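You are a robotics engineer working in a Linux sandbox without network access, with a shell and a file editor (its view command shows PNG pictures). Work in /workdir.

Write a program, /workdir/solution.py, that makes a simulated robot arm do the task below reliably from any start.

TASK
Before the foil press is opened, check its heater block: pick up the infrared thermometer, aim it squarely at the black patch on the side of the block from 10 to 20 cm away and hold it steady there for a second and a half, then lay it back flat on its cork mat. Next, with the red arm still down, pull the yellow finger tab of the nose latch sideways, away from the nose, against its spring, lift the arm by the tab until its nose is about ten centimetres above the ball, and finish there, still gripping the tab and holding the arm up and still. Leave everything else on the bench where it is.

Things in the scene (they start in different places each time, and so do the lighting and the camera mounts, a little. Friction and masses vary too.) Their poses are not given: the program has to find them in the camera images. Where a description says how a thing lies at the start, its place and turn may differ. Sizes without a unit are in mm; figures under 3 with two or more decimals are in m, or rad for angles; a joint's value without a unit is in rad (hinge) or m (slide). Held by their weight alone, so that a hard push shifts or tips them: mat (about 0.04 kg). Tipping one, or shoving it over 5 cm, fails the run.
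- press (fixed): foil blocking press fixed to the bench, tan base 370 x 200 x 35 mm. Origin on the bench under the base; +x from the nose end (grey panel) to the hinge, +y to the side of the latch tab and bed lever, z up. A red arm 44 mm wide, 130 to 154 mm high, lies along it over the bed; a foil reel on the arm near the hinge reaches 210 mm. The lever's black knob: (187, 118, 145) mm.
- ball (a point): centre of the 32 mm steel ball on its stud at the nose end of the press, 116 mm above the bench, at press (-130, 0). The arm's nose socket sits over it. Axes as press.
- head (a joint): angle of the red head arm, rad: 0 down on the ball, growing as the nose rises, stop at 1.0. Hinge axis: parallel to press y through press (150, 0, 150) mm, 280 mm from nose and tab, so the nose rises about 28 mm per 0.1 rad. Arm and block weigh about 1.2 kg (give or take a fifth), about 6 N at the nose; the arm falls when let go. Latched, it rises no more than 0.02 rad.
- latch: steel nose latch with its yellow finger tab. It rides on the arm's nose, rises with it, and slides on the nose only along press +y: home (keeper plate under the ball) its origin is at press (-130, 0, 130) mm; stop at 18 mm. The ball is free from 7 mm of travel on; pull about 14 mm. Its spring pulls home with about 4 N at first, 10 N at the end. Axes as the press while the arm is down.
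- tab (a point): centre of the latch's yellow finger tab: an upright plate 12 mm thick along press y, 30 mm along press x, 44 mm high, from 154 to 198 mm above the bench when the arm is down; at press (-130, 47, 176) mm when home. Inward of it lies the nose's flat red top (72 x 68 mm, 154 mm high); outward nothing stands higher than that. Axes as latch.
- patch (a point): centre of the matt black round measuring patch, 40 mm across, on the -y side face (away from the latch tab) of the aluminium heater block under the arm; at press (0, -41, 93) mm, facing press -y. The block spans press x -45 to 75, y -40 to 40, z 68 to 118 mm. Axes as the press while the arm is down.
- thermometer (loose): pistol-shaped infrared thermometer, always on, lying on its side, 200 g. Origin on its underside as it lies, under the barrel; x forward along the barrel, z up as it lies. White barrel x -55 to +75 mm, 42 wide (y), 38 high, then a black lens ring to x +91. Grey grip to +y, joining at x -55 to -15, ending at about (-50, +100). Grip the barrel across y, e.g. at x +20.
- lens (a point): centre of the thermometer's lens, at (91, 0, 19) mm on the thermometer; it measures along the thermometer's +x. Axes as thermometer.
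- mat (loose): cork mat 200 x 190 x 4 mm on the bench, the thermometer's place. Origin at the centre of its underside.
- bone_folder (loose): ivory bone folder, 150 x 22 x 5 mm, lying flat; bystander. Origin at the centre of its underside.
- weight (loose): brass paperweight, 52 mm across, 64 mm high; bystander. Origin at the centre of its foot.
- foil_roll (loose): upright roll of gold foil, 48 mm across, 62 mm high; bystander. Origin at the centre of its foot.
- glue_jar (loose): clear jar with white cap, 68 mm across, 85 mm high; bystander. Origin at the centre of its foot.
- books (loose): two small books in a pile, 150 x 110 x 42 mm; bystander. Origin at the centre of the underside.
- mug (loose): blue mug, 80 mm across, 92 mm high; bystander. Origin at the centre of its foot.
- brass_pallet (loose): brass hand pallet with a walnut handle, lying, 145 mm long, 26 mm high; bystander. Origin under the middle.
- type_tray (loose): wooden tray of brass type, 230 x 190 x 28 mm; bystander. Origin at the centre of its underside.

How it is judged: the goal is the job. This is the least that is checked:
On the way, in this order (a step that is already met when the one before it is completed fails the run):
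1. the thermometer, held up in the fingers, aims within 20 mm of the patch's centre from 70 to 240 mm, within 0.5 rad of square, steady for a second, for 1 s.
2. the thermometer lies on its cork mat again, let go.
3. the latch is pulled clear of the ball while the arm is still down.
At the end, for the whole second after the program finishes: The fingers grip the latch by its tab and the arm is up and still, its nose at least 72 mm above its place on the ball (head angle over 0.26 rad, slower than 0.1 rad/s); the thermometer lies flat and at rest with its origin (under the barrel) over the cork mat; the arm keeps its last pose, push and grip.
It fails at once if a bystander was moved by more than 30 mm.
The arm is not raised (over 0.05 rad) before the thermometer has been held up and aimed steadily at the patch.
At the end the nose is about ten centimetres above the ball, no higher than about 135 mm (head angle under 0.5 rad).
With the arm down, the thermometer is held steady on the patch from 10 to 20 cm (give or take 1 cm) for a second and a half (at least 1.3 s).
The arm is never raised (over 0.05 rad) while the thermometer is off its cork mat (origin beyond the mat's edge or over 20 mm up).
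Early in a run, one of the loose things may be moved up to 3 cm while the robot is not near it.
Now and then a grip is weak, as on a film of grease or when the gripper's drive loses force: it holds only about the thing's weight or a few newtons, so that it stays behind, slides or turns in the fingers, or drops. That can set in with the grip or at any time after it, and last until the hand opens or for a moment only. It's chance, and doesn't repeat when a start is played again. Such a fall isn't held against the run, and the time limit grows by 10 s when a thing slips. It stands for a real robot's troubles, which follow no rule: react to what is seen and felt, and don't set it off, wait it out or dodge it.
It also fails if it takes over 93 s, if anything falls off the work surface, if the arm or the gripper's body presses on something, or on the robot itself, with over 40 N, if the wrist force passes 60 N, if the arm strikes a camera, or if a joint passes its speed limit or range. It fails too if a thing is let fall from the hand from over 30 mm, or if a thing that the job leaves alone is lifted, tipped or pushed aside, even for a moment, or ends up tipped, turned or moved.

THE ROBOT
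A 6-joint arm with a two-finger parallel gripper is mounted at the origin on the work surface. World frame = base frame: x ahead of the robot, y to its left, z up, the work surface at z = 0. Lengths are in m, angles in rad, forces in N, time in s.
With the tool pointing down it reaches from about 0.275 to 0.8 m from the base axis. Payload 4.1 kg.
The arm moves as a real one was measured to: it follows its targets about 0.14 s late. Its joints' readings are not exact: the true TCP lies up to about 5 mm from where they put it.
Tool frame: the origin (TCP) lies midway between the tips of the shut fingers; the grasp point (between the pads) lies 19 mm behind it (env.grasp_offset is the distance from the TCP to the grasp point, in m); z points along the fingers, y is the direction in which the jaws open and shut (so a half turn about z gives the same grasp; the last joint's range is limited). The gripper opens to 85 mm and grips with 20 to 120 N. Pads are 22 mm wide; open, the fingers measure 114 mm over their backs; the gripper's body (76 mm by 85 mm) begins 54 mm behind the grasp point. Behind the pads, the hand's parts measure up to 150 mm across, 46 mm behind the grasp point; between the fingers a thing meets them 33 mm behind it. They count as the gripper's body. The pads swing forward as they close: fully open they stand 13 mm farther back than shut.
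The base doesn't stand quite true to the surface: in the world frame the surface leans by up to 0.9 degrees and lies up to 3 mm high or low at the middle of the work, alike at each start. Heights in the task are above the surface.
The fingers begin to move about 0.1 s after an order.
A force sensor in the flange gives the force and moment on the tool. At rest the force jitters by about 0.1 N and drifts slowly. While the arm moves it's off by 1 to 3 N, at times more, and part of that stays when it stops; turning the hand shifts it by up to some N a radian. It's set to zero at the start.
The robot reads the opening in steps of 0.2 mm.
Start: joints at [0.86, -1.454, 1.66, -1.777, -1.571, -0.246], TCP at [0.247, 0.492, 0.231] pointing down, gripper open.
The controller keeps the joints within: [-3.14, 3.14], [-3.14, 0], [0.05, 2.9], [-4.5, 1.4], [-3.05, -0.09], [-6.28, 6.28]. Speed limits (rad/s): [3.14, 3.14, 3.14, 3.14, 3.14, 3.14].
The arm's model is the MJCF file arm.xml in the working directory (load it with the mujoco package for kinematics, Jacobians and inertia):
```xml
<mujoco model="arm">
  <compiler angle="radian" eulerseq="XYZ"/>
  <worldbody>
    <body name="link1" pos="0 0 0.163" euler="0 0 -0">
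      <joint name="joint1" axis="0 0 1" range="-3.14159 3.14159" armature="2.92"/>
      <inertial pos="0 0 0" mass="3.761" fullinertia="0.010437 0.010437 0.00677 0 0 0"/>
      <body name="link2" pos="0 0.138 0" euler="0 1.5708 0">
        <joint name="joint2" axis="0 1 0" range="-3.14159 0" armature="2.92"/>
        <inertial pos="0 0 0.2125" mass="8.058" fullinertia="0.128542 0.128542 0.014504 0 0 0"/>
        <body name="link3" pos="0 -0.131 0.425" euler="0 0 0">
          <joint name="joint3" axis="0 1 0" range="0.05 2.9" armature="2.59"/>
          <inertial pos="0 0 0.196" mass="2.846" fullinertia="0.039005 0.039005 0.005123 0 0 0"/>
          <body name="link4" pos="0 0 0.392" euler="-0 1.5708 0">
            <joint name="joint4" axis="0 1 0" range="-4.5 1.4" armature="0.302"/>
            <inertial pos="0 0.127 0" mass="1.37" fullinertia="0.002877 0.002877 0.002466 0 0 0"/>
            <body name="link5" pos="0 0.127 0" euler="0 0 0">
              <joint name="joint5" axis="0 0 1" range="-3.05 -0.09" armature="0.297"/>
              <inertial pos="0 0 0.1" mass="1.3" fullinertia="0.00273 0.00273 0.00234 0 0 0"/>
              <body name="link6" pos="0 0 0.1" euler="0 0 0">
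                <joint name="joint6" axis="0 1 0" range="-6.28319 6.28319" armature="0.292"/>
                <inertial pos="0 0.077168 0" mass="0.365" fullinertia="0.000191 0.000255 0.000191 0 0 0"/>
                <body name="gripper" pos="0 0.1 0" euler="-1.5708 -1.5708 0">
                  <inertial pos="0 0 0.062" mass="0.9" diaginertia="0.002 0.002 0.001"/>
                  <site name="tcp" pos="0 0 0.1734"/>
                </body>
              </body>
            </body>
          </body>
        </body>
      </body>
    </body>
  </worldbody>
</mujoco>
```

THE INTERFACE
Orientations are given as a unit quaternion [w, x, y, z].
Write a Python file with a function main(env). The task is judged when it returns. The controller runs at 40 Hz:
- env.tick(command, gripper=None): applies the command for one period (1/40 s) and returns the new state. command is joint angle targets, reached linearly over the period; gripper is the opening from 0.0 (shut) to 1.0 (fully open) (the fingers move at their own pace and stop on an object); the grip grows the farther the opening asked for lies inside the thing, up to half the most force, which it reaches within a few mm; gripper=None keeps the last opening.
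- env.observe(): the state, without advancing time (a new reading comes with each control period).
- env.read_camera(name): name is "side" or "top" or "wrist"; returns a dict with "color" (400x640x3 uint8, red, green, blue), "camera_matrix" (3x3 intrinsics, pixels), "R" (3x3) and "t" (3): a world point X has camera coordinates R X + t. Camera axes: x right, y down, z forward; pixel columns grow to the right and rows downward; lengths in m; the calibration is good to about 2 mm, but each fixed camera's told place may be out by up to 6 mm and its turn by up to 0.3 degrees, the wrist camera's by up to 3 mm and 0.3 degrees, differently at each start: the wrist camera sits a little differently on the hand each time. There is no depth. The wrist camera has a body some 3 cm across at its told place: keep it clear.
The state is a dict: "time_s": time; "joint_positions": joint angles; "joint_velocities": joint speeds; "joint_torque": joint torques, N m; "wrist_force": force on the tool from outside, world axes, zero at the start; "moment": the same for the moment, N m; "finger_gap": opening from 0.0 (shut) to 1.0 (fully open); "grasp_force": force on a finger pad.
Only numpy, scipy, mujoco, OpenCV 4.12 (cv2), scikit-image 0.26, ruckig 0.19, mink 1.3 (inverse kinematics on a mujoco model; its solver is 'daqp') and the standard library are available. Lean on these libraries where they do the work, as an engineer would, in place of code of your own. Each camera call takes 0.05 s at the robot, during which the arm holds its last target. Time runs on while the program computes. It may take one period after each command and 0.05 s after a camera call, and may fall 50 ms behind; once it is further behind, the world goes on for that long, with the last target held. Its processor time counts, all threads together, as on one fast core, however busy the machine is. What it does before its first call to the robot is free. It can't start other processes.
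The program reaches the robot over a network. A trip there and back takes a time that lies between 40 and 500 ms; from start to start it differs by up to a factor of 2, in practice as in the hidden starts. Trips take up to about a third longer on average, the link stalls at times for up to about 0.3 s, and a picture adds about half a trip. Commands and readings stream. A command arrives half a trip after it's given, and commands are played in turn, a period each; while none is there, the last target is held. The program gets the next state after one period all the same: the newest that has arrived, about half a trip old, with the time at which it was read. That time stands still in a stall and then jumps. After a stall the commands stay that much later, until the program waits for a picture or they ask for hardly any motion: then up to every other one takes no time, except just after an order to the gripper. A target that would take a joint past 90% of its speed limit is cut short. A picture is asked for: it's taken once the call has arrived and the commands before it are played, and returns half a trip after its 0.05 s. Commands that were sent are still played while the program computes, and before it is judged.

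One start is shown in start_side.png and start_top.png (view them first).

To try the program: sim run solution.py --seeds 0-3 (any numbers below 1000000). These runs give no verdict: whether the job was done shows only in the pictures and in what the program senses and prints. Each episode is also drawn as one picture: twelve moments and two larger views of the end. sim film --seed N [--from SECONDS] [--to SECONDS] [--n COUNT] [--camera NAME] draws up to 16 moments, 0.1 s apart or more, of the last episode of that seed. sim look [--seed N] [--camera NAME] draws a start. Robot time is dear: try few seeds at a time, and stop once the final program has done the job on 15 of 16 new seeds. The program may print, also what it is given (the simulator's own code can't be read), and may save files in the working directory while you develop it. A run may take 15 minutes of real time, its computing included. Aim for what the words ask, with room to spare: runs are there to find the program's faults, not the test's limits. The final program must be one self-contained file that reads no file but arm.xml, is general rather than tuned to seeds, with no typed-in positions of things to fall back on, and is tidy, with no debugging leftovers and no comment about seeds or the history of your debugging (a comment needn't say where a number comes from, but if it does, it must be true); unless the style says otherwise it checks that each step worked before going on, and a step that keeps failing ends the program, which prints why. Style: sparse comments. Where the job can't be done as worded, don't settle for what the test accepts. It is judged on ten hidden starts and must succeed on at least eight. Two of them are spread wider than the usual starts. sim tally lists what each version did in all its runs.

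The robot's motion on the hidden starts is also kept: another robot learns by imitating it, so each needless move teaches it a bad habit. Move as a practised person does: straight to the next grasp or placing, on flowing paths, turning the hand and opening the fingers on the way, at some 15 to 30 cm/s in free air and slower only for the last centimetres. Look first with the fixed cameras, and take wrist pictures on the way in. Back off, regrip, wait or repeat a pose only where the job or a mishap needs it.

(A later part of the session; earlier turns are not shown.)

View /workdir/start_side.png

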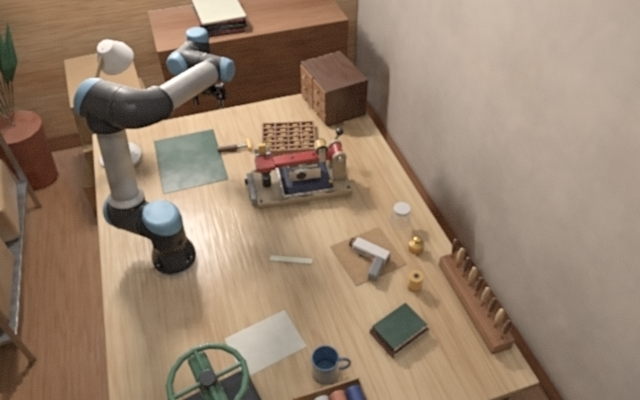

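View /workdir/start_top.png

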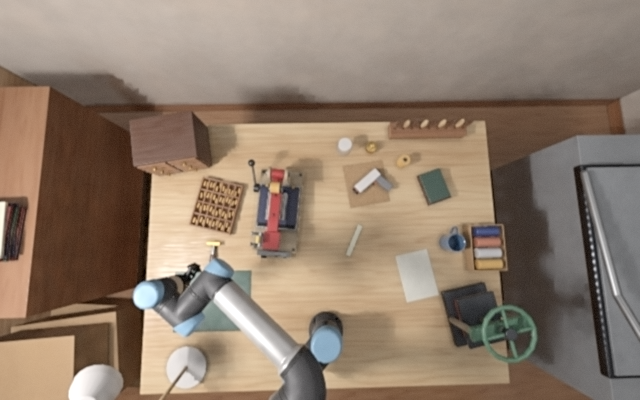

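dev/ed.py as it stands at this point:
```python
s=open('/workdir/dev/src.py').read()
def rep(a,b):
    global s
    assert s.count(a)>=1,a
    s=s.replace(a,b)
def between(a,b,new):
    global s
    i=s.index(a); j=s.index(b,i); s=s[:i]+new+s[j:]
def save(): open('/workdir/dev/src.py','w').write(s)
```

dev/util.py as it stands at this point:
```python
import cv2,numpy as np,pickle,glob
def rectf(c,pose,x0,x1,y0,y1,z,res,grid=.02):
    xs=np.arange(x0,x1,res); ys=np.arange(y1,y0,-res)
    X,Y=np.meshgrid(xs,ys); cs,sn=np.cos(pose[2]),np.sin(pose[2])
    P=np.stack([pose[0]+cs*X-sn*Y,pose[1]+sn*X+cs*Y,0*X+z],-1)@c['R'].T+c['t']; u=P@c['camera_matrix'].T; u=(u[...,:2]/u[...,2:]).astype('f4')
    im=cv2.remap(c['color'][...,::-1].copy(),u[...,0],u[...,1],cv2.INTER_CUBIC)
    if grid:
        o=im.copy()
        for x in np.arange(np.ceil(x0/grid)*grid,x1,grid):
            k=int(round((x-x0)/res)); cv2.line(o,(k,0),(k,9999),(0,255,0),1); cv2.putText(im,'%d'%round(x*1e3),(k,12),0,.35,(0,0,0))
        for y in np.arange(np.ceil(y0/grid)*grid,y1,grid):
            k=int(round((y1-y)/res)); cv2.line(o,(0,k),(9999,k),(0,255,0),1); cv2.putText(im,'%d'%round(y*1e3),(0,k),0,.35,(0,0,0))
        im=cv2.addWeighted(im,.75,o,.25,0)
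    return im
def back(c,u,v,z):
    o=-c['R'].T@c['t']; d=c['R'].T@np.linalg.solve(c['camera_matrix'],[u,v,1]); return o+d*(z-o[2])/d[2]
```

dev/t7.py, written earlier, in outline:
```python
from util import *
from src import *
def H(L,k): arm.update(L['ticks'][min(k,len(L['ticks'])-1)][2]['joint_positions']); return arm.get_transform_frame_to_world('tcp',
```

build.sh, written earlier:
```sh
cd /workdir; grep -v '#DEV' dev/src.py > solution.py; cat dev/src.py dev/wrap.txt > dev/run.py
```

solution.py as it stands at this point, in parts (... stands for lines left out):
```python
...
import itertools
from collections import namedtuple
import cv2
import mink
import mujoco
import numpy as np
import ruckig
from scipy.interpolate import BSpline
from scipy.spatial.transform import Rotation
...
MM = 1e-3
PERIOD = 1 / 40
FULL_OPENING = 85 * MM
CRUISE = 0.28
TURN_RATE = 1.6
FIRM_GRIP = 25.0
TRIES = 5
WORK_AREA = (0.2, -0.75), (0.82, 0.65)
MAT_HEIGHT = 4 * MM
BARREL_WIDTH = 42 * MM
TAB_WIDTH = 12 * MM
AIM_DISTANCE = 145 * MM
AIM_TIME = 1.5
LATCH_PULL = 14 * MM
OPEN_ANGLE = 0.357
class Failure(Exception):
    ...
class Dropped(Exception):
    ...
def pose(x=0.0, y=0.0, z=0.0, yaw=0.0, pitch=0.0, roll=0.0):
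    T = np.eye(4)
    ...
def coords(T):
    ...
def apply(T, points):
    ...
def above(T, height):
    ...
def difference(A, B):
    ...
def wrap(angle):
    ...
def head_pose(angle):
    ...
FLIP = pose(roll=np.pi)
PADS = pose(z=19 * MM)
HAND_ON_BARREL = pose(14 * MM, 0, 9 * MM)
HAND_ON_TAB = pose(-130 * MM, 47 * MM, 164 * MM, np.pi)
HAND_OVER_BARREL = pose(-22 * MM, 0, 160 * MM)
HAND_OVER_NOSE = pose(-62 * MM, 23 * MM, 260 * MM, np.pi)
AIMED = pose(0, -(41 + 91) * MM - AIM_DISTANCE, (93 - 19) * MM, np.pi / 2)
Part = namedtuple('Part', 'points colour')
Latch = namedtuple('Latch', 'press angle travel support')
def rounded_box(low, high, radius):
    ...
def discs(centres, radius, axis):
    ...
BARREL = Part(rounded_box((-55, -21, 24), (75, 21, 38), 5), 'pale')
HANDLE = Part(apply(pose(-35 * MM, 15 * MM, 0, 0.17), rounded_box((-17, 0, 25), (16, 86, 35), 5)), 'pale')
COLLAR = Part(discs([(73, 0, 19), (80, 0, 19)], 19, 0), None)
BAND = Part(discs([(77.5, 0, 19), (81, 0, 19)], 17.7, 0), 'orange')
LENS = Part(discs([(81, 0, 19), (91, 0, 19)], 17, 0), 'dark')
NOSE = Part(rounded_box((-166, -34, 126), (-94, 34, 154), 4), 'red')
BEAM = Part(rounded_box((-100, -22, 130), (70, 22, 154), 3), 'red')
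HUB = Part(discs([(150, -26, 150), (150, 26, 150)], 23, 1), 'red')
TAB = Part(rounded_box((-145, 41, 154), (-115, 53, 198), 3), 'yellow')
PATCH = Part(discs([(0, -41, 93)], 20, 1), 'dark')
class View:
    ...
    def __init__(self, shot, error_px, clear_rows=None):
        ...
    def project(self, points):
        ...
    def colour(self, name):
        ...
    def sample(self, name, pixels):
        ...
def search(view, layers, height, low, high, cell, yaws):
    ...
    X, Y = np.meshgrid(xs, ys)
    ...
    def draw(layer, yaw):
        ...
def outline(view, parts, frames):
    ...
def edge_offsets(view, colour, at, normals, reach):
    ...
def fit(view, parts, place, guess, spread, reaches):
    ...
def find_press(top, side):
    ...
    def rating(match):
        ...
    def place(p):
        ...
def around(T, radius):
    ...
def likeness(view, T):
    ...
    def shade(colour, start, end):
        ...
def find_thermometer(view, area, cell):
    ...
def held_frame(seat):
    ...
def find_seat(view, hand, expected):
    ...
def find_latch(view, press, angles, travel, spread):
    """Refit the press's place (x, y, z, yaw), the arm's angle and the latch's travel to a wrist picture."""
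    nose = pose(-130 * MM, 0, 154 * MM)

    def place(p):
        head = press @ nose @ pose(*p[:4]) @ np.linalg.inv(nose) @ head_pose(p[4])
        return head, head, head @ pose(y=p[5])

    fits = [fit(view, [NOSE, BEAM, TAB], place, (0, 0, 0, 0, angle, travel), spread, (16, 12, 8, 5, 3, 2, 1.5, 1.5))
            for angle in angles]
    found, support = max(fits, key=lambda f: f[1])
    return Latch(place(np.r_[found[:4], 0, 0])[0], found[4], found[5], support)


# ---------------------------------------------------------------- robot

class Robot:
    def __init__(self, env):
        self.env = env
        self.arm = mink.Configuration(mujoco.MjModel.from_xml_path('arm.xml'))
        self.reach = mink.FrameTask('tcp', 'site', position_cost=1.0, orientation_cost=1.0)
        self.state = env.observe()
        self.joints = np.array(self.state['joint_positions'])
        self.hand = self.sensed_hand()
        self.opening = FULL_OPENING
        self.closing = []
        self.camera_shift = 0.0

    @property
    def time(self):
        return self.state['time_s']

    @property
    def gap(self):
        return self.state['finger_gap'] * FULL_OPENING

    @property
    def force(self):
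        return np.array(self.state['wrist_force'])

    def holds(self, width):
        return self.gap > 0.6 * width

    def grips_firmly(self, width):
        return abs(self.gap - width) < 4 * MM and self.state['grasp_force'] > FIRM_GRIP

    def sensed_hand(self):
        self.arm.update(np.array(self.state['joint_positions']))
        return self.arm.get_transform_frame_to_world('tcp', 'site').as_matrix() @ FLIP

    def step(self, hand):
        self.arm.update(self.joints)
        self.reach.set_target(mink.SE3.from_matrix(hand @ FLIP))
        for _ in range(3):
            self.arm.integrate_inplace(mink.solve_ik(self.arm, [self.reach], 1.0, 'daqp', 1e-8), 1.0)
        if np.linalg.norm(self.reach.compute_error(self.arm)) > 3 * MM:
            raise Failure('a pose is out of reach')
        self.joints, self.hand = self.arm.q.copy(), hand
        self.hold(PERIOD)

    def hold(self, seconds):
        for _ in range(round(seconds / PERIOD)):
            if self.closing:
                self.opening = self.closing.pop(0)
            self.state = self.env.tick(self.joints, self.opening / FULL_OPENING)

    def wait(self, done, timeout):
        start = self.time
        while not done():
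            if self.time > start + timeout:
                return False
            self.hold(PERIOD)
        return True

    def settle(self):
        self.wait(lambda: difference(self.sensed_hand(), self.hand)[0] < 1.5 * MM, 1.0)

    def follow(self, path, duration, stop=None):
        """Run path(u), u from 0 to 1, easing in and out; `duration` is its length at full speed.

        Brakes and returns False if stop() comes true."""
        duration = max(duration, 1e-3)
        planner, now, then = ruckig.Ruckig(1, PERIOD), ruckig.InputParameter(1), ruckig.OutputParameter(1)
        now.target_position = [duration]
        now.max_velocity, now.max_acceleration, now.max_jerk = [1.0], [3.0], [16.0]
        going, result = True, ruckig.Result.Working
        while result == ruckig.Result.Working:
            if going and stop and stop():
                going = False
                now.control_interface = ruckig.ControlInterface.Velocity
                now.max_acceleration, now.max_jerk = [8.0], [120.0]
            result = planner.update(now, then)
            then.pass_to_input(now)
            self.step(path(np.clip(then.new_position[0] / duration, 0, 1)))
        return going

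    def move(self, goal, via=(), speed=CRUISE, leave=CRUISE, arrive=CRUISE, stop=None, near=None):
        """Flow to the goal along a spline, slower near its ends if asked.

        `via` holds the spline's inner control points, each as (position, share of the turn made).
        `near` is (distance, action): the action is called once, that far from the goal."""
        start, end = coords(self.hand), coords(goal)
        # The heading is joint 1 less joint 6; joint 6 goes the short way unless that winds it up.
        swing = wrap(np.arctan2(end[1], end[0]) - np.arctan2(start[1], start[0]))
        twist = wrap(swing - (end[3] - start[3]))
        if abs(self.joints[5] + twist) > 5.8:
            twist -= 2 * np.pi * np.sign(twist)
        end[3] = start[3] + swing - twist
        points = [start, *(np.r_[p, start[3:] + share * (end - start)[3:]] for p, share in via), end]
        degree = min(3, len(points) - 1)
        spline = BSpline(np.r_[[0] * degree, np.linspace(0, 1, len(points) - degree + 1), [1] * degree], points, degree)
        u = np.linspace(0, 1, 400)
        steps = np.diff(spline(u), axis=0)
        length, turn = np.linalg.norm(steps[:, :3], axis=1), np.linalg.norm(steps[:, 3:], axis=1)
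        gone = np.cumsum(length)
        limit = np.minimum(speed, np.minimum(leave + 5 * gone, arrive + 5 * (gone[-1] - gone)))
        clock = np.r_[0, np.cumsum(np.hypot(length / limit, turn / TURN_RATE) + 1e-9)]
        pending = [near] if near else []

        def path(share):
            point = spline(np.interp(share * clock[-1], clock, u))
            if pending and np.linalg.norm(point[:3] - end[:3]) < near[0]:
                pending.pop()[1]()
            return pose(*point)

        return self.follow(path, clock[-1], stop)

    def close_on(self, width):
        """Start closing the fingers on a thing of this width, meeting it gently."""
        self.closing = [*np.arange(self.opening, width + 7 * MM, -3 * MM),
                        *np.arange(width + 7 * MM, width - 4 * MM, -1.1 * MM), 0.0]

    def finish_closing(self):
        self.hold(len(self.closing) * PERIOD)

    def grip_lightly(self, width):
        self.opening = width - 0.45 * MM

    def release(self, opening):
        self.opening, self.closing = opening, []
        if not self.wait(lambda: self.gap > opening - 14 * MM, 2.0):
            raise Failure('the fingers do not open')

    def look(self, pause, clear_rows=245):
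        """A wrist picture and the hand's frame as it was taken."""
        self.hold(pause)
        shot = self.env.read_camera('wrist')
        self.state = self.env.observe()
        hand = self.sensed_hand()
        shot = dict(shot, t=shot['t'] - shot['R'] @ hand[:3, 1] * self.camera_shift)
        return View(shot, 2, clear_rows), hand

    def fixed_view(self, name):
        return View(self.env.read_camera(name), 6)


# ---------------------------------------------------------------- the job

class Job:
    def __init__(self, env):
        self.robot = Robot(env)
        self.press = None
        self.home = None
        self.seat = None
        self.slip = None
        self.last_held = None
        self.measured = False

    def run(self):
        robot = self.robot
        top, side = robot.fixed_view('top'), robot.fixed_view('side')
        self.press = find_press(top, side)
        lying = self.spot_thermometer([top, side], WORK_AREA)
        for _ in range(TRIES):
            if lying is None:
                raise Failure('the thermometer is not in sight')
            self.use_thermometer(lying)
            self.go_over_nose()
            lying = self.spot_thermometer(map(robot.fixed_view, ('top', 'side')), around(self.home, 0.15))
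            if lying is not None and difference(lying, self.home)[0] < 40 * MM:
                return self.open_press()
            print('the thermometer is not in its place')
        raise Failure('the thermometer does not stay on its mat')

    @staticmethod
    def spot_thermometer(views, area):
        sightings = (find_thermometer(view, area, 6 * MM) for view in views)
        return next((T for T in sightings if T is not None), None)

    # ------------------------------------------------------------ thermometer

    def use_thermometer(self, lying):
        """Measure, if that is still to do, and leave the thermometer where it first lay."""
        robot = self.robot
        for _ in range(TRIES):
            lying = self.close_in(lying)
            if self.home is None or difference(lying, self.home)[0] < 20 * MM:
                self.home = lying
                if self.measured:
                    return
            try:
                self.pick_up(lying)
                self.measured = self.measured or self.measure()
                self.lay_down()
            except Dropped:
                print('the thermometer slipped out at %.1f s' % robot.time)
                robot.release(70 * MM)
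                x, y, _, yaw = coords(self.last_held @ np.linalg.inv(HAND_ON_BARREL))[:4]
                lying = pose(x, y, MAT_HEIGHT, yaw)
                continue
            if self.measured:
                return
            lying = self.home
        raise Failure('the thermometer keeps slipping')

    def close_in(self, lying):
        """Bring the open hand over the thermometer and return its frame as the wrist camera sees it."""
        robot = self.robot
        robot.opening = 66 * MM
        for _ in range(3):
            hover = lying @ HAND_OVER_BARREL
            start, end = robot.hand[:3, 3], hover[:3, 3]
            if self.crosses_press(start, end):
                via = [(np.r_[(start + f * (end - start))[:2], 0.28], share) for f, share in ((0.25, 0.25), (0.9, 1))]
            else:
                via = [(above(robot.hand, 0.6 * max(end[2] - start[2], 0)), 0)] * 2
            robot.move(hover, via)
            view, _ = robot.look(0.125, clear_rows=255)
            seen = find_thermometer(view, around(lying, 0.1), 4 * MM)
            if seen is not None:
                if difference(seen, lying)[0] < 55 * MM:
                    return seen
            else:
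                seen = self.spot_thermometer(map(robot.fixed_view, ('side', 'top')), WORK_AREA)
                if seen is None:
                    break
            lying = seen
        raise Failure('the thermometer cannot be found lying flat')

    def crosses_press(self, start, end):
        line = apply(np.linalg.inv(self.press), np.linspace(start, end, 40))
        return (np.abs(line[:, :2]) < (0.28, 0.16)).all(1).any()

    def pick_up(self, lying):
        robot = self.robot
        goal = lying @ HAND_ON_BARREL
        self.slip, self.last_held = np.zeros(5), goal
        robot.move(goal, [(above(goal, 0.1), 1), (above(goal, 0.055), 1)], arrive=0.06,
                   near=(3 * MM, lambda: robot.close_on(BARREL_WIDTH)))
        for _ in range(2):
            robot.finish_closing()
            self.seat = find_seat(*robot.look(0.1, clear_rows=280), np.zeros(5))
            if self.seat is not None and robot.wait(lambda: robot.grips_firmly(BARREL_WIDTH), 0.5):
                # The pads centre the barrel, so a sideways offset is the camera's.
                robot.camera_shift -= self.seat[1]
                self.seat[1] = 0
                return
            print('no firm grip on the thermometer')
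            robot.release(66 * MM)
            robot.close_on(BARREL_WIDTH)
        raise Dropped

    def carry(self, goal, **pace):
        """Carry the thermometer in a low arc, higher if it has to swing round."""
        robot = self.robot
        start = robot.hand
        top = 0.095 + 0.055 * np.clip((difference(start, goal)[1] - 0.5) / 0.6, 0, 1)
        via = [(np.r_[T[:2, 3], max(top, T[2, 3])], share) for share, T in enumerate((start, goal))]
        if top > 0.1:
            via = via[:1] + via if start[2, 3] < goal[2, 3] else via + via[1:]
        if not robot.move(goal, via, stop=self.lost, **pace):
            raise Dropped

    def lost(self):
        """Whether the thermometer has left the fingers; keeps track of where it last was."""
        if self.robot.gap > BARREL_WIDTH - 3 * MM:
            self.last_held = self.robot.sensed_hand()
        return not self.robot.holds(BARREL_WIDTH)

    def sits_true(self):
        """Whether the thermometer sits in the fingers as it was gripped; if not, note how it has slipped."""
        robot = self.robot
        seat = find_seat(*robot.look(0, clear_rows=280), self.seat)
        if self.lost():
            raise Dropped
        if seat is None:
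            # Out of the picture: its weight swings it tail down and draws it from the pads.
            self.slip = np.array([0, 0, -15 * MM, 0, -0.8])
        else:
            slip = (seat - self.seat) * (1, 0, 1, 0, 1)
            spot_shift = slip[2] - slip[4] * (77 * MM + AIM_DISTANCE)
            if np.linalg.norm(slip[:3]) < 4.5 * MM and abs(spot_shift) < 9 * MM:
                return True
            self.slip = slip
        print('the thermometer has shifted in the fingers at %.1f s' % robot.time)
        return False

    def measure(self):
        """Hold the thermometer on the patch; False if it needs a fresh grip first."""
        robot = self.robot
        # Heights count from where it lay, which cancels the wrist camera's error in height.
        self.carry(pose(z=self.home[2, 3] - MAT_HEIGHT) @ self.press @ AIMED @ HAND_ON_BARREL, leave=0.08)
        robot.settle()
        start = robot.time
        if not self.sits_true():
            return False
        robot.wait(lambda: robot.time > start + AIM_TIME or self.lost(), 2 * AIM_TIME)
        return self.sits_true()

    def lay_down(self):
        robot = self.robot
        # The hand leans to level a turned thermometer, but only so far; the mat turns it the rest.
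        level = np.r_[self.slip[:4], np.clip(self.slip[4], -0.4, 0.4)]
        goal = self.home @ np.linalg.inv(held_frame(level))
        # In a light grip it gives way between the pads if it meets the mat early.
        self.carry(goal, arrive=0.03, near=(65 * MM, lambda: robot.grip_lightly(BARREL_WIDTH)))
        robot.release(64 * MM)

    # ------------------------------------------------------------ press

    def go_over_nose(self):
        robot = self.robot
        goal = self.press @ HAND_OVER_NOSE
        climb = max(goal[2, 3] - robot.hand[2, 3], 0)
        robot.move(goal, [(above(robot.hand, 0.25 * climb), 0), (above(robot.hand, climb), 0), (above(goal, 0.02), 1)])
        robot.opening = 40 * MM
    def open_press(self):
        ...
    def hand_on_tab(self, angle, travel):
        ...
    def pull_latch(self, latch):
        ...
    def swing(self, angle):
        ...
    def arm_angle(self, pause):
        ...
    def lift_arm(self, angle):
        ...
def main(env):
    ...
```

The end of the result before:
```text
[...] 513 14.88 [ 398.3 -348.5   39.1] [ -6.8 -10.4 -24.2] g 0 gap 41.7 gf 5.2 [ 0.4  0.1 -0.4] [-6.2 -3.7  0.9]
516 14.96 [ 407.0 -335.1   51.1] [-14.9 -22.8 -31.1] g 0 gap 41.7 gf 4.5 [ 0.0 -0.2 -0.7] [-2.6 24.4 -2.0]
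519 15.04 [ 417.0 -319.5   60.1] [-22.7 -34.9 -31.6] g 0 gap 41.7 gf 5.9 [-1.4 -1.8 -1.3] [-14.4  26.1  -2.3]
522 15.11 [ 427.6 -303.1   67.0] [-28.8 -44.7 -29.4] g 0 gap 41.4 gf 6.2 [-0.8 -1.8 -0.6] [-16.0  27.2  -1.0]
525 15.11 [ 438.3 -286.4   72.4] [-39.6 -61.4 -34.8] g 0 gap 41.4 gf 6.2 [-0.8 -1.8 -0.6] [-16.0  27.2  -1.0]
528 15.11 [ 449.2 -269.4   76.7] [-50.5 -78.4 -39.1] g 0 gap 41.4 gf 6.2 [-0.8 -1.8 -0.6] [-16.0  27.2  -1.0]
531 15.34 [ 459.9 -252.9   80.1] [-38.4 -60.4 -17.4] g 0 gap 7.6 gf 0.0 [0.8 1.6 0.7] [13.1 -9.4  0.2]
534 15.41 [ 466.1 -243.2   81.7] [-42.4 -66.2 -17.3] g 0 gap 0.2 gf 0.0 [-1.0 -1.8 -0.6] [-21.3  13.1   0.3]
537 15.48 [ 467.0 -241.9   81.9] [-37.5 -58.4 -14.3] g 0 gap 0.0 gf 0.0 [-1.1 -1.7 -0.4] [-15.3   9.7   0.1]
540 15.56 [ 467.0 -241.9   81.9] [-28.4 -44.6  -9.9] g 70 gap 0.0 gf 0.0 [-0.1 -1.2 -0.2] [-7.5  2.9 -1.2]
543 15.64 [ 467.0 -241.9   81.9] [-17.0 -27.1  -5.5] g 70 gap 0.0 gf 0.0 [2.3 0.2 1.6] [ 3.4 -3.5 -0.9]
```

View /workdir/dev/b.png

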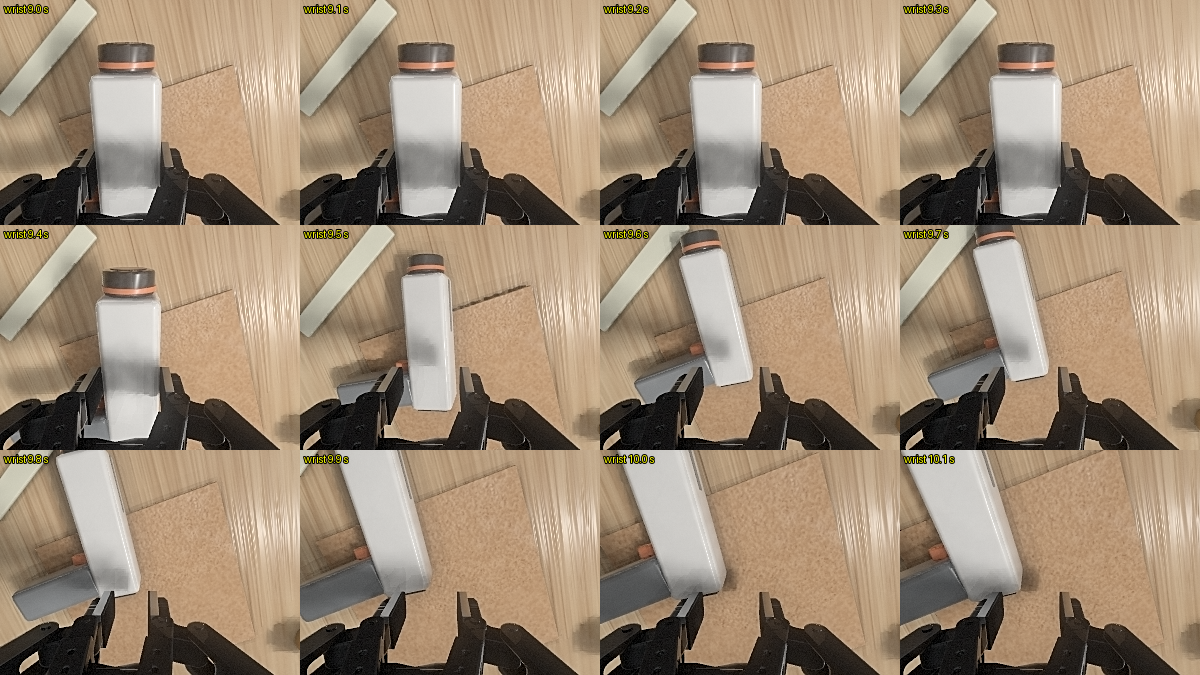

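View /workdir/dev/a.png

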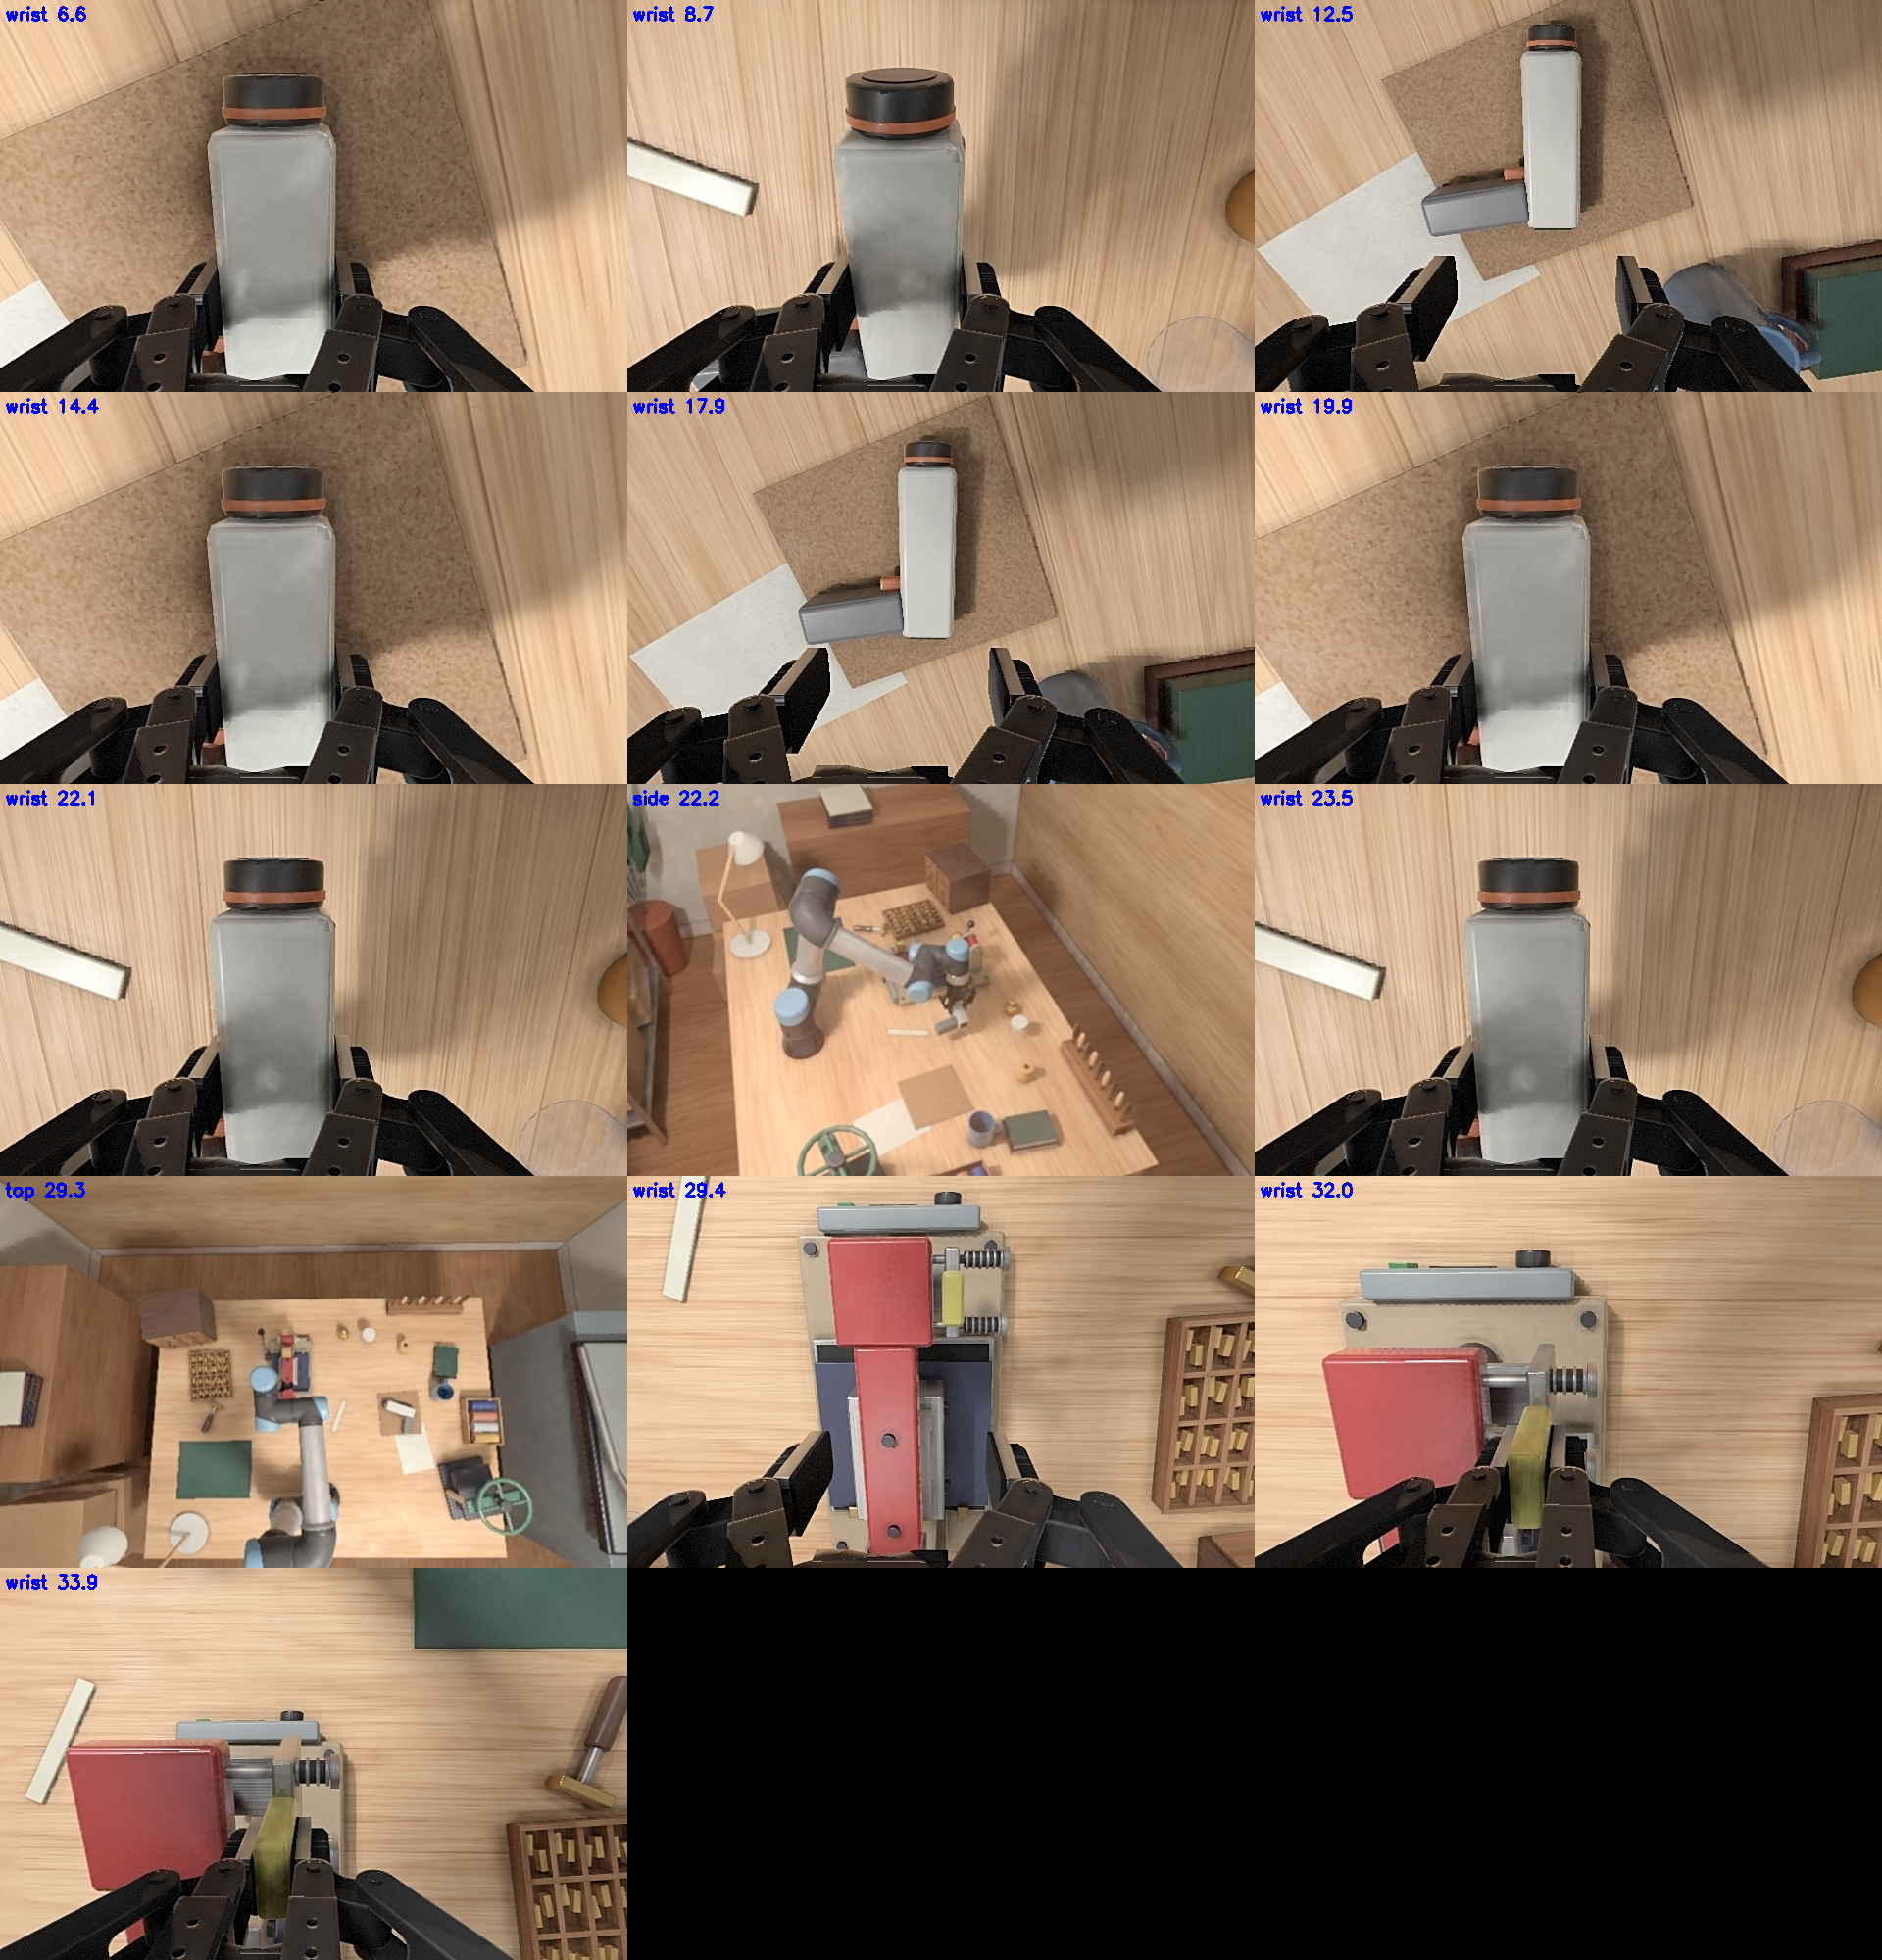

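```bash
cd /workdir; PYTHONPATH=dev python - <<'E'
from ed import *
rep("        return self.gap > 0.6 * width\n","        return self.gap > 0.6 * width and self.state['grasp_force'] > 1.0\n")
between("    def carry(","    def sits_true(",'''    def carry(self, goal, stop, **pace):
        """Carry the thermometer in a low arc, higher if it has to swing round."""
        start = self.robot.hand
        top = 0.095 + 0.055 * np.clip((difference(start, goal)[1] - 0.5) / 0.6, 0, 1)
        top = min(top, max(start[2, 3], goal[2, 3]) + difference(start, goal)[0])
        via = [(np.r_[T[:2, 3], max(top, T[2, 3])], share) for share, T in enumerate((start, goal))]
        if top > 0.1:
            via = via[:1] + via if start[2, 3] < goal[2, 3] else via + via[1:]
        return self.robot.move(goal, via, stop=stop, **pace)

    def lost(self):
        """Whether the thermometer has left the fingers; keeps track of where it last was."""
        if self.robot.holds(BARREL_WIDTH):
            self.last_held = self.robot.sensed_hand()
            return False
        return True

    def weak(self):
        return self.lost() or not self.robot.grips_firmly(BARREL_WIDTH)

''')
rep('''        seat = find_seat(*robot.look(0, clear_rows=280), self.seat)
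        if self.lost():
            raise Dropped
''','''        view, hand = robot.look(0, clear_rows=280)
        if not robot.wait(lambda: not self.lost(), 0.15):
            raise Dropped
        seat = find_seat(view, hand, self.seat)
''')
between("        # Heights count from","    # ------------------------------------------------------------ press",'''        # Heights count from where it lay, which cancels the wrist camera's error in height.
        goal = pose(z=self.home[2, 3] - MAT_HEIGHT) @ self.press @ AIMED @ HAND_ON_BARREL
        while not self.carry(goal, self.weak, leave=0.08):
            print('the grip on the thermometer weakened at %.1f s' % robot.time)
            if not self.sits_true() or self.weak():
                return False
        robot.settle()
        start = robot.time
        if not self.sits_true():
            return False
        robot.fixed_view('side') #DEV
        robot.wait(lambda: robot.time > start + AIM_TIME or self.weak(), 2 * AIM_TIME)
        held_out = robot.time > start + AIM_TIME
        return self.sits_true() and held_out

    def lay_down(self):
        robot = self.robot
        # The hand leans to level a turned thermometer, but only so far; the mat turns it the rest.
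        level = np.r_[self.slip[:4], np.clip(self.slip[4], -0.4, 0.4)]
        goal = pose(z=3 * MM * self.slip.any()) @ self.home @ np.linalg.inv(held_frame(level))
        # In a light grip it gives way between the pads if it meets the mat early.
        if not self.carry(goal, self.lost, arrive=0.03, near=(65 * MM, lambda: robot.grip_lightly(BARREL_WIDTH))):
            raise Dropped
        robot.release(64 * MM)

''')
save()
E
sh dev/build.sh
cat > dev/t12.py <<'E'
from util import *
from src import *
import io,contextlib,sys
np.set_printoptions(precision=1,suppress=True,linewidth=160)
arm=mink.Configuration(mujoco.MjModel.from_xml_path('arm.xml'))
def H(L,k): arm.update(L['ticks'][min(k,len(L['ticks'])-1)][2]['joint_positions']); return arm.get_transform_frame_to_world('tcp','site').as_matrix()@FLIP
from t7 import overlay
np.set_printoptions(precision=1,suppress=True,linewidth=160)
FB=Part(rounded_box((-55,-21,0),(5,21,38),5),'pale'); FH=Part(apply(pose(-35*MM,15*MM,0,.17),rounded_box((-17,0,3),(16,86,35),5)),'pale')
ims=[]
for f in sorted(glob.glob('data/log*')):
  with contextlib.redirect_stdout(io.StringIO()):
    L=pickle.load(open(f,'rb')); S=L['shots']; S=S[1:] if S[0][0]=='wrist' else S
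    A=[s for s in S[2:] if s[0]=='side' and abs(H(L,s[2])[2,3]-.083)<.008]
    if not A: continue
    top,side=View(S[0][3],6),View(S[1][3],6)
    press=find_press(top,side); pl=lambda p:[pose(p[0],p[1],0,p[2])]*4; g=coords(press)[[0,1,3]]
    ps,_=fit(side,[NOSE,BEAM,HUB,PATCH],pl,g,(.02,.02,.01),(20,16,12,10,10)); ps=pl(ps)[0]
    v=View(A[-1][3],6); h=H(L,A[-1][2]); T=h@np.linalg.inv(HAND_ON_BARREL)
    x,sup=fit(v,[FB,FH],lambda p:[T@pose(p[0],p[1],0)]*2,(0,0),(.03,.03),(24,18,12,8,8)); T2=T@pose(*x)
    rel=apply(np.linalg.inv(ps)@T2,[.091+.145,0,.019])
    ims.append(overlay(v,[FB,FH],[T2]*2,(int(v.project(T2[:3,3])[0])-45,int(v.project(T2[:3,3])[1])-35,75,65),4))
  print(f[-12:],'spot lateral %.1f  along-view residual %.1f'%(rel[0]*1e3,(rel[1]+.041)*1e3),round(sup,2))
while len(ims)%6: ims.append(0*ims[0])
cv2.imwrite('dev/a.png',np.vstack([np.hstack(ims[i:i+6]) for i in range(0,len(ims),6)]))
E
sim run dev/run.py --seeds 15-20 | grep -v "drawn\|data/log"; python dev/t12.py
```

View /workdir/dev/a.png

```text
seed 15: ran (21.76 s, 0.41 s of it while the program computed)
  peaks (forces smoothed over 0.04 s; joint_speed as a share of its limit): {'wrist_N': 10.31, 'joint_speed': 0.46}
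  printed:
    press 0.8314918279647827 [ 0.602   0.1398 -0.283 ] [ 0.6038  0.1357 -0.2832] 0.5419354838709678
    thermo [ 0.4905 -0.2341  0.004   1.9001] 0.91 0.97
    thermo [ 0.4888 -0.2424  0.0052  1.9236] 0.9 0.98
    seat [0.0012 0.0027 0.0025 0.019  0.0415] 0.87 0 0
    seat [0.0012 0.     0.0031 0.016  0.0446] 0.94 0 0
    seat [0.0012 0.     0.003  0.0158 0.0449] 0.93 0 0
    thermo [ 0.4869 -0.2363  0.004   1.8974] 0.92 0.92
    latch [ 0.0064 -0.0066  0.0011  0.0122 -0.      0.    ] 0.81
    latch [ 0.     -0.0005  0.     -0.      0.      0.0136] 0.33
    pull force [-0.5663 -8.9658  3.4387]
    latch [ 0.      0.     -0.     -0.      0.3613  0.0133] 0.47
    lift force [-4.7071 -9.764  -3.8889] 0.011217213114754099
    done at 20.3 s
seed 16: ran (22.79 s, 0.41 s of it while the program computed)
  peaks (forces smoothed over 0.04 s; joint_speed as a share of its limit): {'wrist_N': 11.03, 'joint_speed': 0.25}
  printed:
    press 0.8718026280403137 [ 0.5342  0.267  -0.0673] [ 0.5393  0.2652 -0.0674] 0.6122448979591837
    thermo [ 0.501  -0.296   0.004   1.1183] 0.9 0.93
    thermo [ 0.5044 -0.2933  0.0042  1.158 ] 0.88 0.95
    seat [0.0001 0.0007 0.0025 0.013  0.0492] 0.86 0 0
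    seat [ 0.     -0.0001  0.0032  0.0143  0.0509] 0.82 0 0
    seat [ 0.0002 -0.0002  0.0033  0.0151  0.0514] 0.85 0 0
    thermo [ 0.4999 -0.2957  0.004   1.1202] 0.9 0.93
    latch [ 0.0105 -0.0004  0.0025  0.007  -0.      0.    ] 0.85
    latch [ 0.     -0.0005  0.     -0.      0.      0.0128] 0.42
    pull force [-1.6433 -8.8519  3.5189]
    latch [ 0.      0.     -0.     -0.      0.3613  0.0122] 0.45
    lift force [-1.2839 -5.0277 -6.9969] 0.011217213114754099
    done at 21.4 s
seed 17: ran (21.2 s, 0.38 s of it while the program computed)
  peaks (forces smoothed over 0.04 s; joint_speed as a share of its limit): {'wrist_N': 11.28, 'joint_speed': 0.25}
  printed:
    press 0.8959929347038269 [ 0.5352  0.1625 -0.0595] [ 0.5396  0.1604 -0.06  ] 0.5163398692810458
    thermo [ 0.5612 -0.2375  0.004   1.321 ] 0.9 0.93
    thermo [ 0.5709 -0.2452  0.0051  1.3554] 0.87 0.95
    seat [-0.0002  0.0007  0.0014  0.0055  0.0184] 0.88 0 0
    seat [-0.0002 -0.0001  0.0015  0.0035  0.007 ] 0.85 0 0
    seat [-0.     -0.      0.0013  0.004   0.0072] 0.84 0 0
    thermo [ 0.561  -0.2374  0.004   1.313 ] 0.87 0.91
    latch [ 0.0114 -0.0061  0.004   0.0037  0.      0.    ] 0.64
    latch [ 0.     -0.     -0.      0.     -0.      0.0139] 0.59
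    pull force [-3.1853 -8.9135  6.4113]
    latch [-0.     -0.      0.      0.      0.3577  0.0137] 0.37
    lift force [  0.1856 -11.4146  -6.3473] 0.011217213114754099
    done at 19.8 s
seed 18: ran (23.13 s, 0.42 s of it while the program computed)
  peaks (forces smoothed over 0.04 s; joint_speed as a share of its limit): {'wrist_N': 11.34, 'joint_speed': 0.31}
  printed:
    press 0.8730387091636658 [ 0.5747  0.2465 -0.2524] [ 0.5804  0.2522 -0.2527] 0.5306122448979592
    thermo [ 0.5325 -0.3453  0.004   1.9043] 0.92 0.96
    thermo [ 0.5341 -0.3554  0.0055  1.9308] 0.89 0.91
    seat [ 0.0002 -0.0002  0.001   0.0108  0.0225] 0.89 0 0
    seat [0.0001 0.0001 0.0021 0.0059 0.0236] 0.87 0 0
    seat [0.0002 0.0001 0.0035 0.0087 0.0532] 0.87 0 0
    thermo [ 0.5325 -0.3449  0.004   1.9057] 0.92 0.93
    latch [ 0.0071 -0.0076  0.0042 -0.0192  0.      0.    ] 0.6
    latch [ 0.      0.      0.     -0.      0.      0.0125] 0.36
    pull force [-1.9307 -9.5111  5.3438]
    latch [ 0.      0.     -0.     -0.      0.359   0.0127] 0.38
    lift force [  3.1134 -10.8567  -7.7715] 0.011217213114754099
    done at 21.7 s
seed 19: ran (22.3 s, 0.3 s of it while the program computed)
  peaks (forces smoothed over 0.04 s; joint_speed as a share of its limit): {'wrist_N': 11.39, 'joint_speed': 0.26}
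  printed:
    press 0.8520379662513733 [ 0.569   0.0529 -0.1054] [ 0.575   0.0486 -0.1055] 0.7278481012658228
    thermo [ 0.4342 -0.2654  0.004   0.8013] 0.92 0.91
    thermo [ 0.4257 -0.275   0.0036  0.7974] 0.89 0.96
    seat [-0.0006  0.0014  0.0031  0.0138  0.0569] 0.86 0 0
    seat [-0.0007  0.0003  0.0022  0.0144  0.0561] 0.74 0 0
    seat [-0.0007  0.0002  0.0023  0.0139  0.0557] 0.74 0 0
    thermo [ 0.4332 -0.2642  0.004   0.8051] 0.91 0.94
    latch [ 0.0028 -0.01   -0.0002  0.0014  0.      0.    ] 0.75
    latch [ 0.     -0.0001  0.     -0.      0.      0.0122] 0.42
    pull force [-0.8018 -8.3352  2.0056]
    latch [ 0.      0.     -0.      0.      0.3582  0.0118] 0.48
    lift force [-5.9812 -8.9458 -3.7177] 0.011446135831381732
    done at 20.9 s
seed 20: ran (23.18 s, 0.33 s of it while the program computed)
  peaks (forces smoothed over 0.04 s; joint_speed as a share of its limit): {'wrist_N': 10.81, 'joint_speed': 0.33}
  printed:
    press 0.9046842455863953 [ 0.4859  0.2618 -0.0692] [ 0.4894  0.2574 -0.0692] 0.6802721088435374
    thermo [ 0.4775 -0.3937  0.004   1.9112] 0.92 0.95
    thermo [ 0.4767 -0.3898  0.0057  1.929 ] 0.9 0.82
    seat [ 0.0003  0.0001 -0.0002  0.0189  0.0427] 0.9 0 0
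    seat [ 0.0004 -0.0001  0.0018  0.0157  0.049 ] 0.91 0 0
    seat [ 0.0006 -0.0001  0.0017  0.0151  0.0488] 0.91 0 0
    thermo [ 0.4768 -0.394   0.004   1.9089] 0.91 0.94
    latch [ 0.0068  0.0011  0.0035  0.0135 -0.      0.    ] 0.71
    latch [ 0.      0.0002  0.     -0.      0.      0.013 ] 0.43
    pull force [-0.5921 -8.5234  4.3935]
    latch [ 0.      0.     -0.     -0.      0.3584  0.014 ] 0.36
    lift force [ -1.9257 -14.8177  -5.666 ] 0.011217213114754099
    done at 21.8 s
6 run
37035628.pkl spot lateral -4.0  along-view residual 3.4 0.4
00666596.pkl spot lateral -6.0  along-view residual -10.2 0.32
56407445.pkl spot lateral -6.6  along-view residual -4.8 0.38
16240550.pkl spot lateral -5.3  along-view residual 4.8 0.44
47673436.pkl spot lateral -8.3  along-view residual -0.7 0.59
33083381.pkl spot lateral -3.3  along-view residual 10.6 0.27
20856496.pkl spot lateral -11.1  along-view residual 2.6 0.44
75099934.pkl spot lateral -7.3  along-view residual -8.2 0.17
92924625.pkl spot lateral -3.9  along-view residual 10.0 0.4
88038028.pkl spot lateral 0.9  along-view residual 2.7 0.19
56409058.pkl spot lateral -9.7  along-view residual 3.1 0.41
18553159.pkl spot lateral -8.0  along-view residual 9.4 0.4
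85634166.pkl spot lateral -6.4  along-view residual 5.4 0.59
12330389.pkl spot lateral -4.0  along-view residual 0.4 0.72
56174321.pkl spot lateral -8.5  along-view residual 11.9 0.52
38233179.pkl spot lateral -3.5  along-view residual 7.4 0.64
21768239.pkl spot lateral -5.7  along-view residual -6.1 0.62
```

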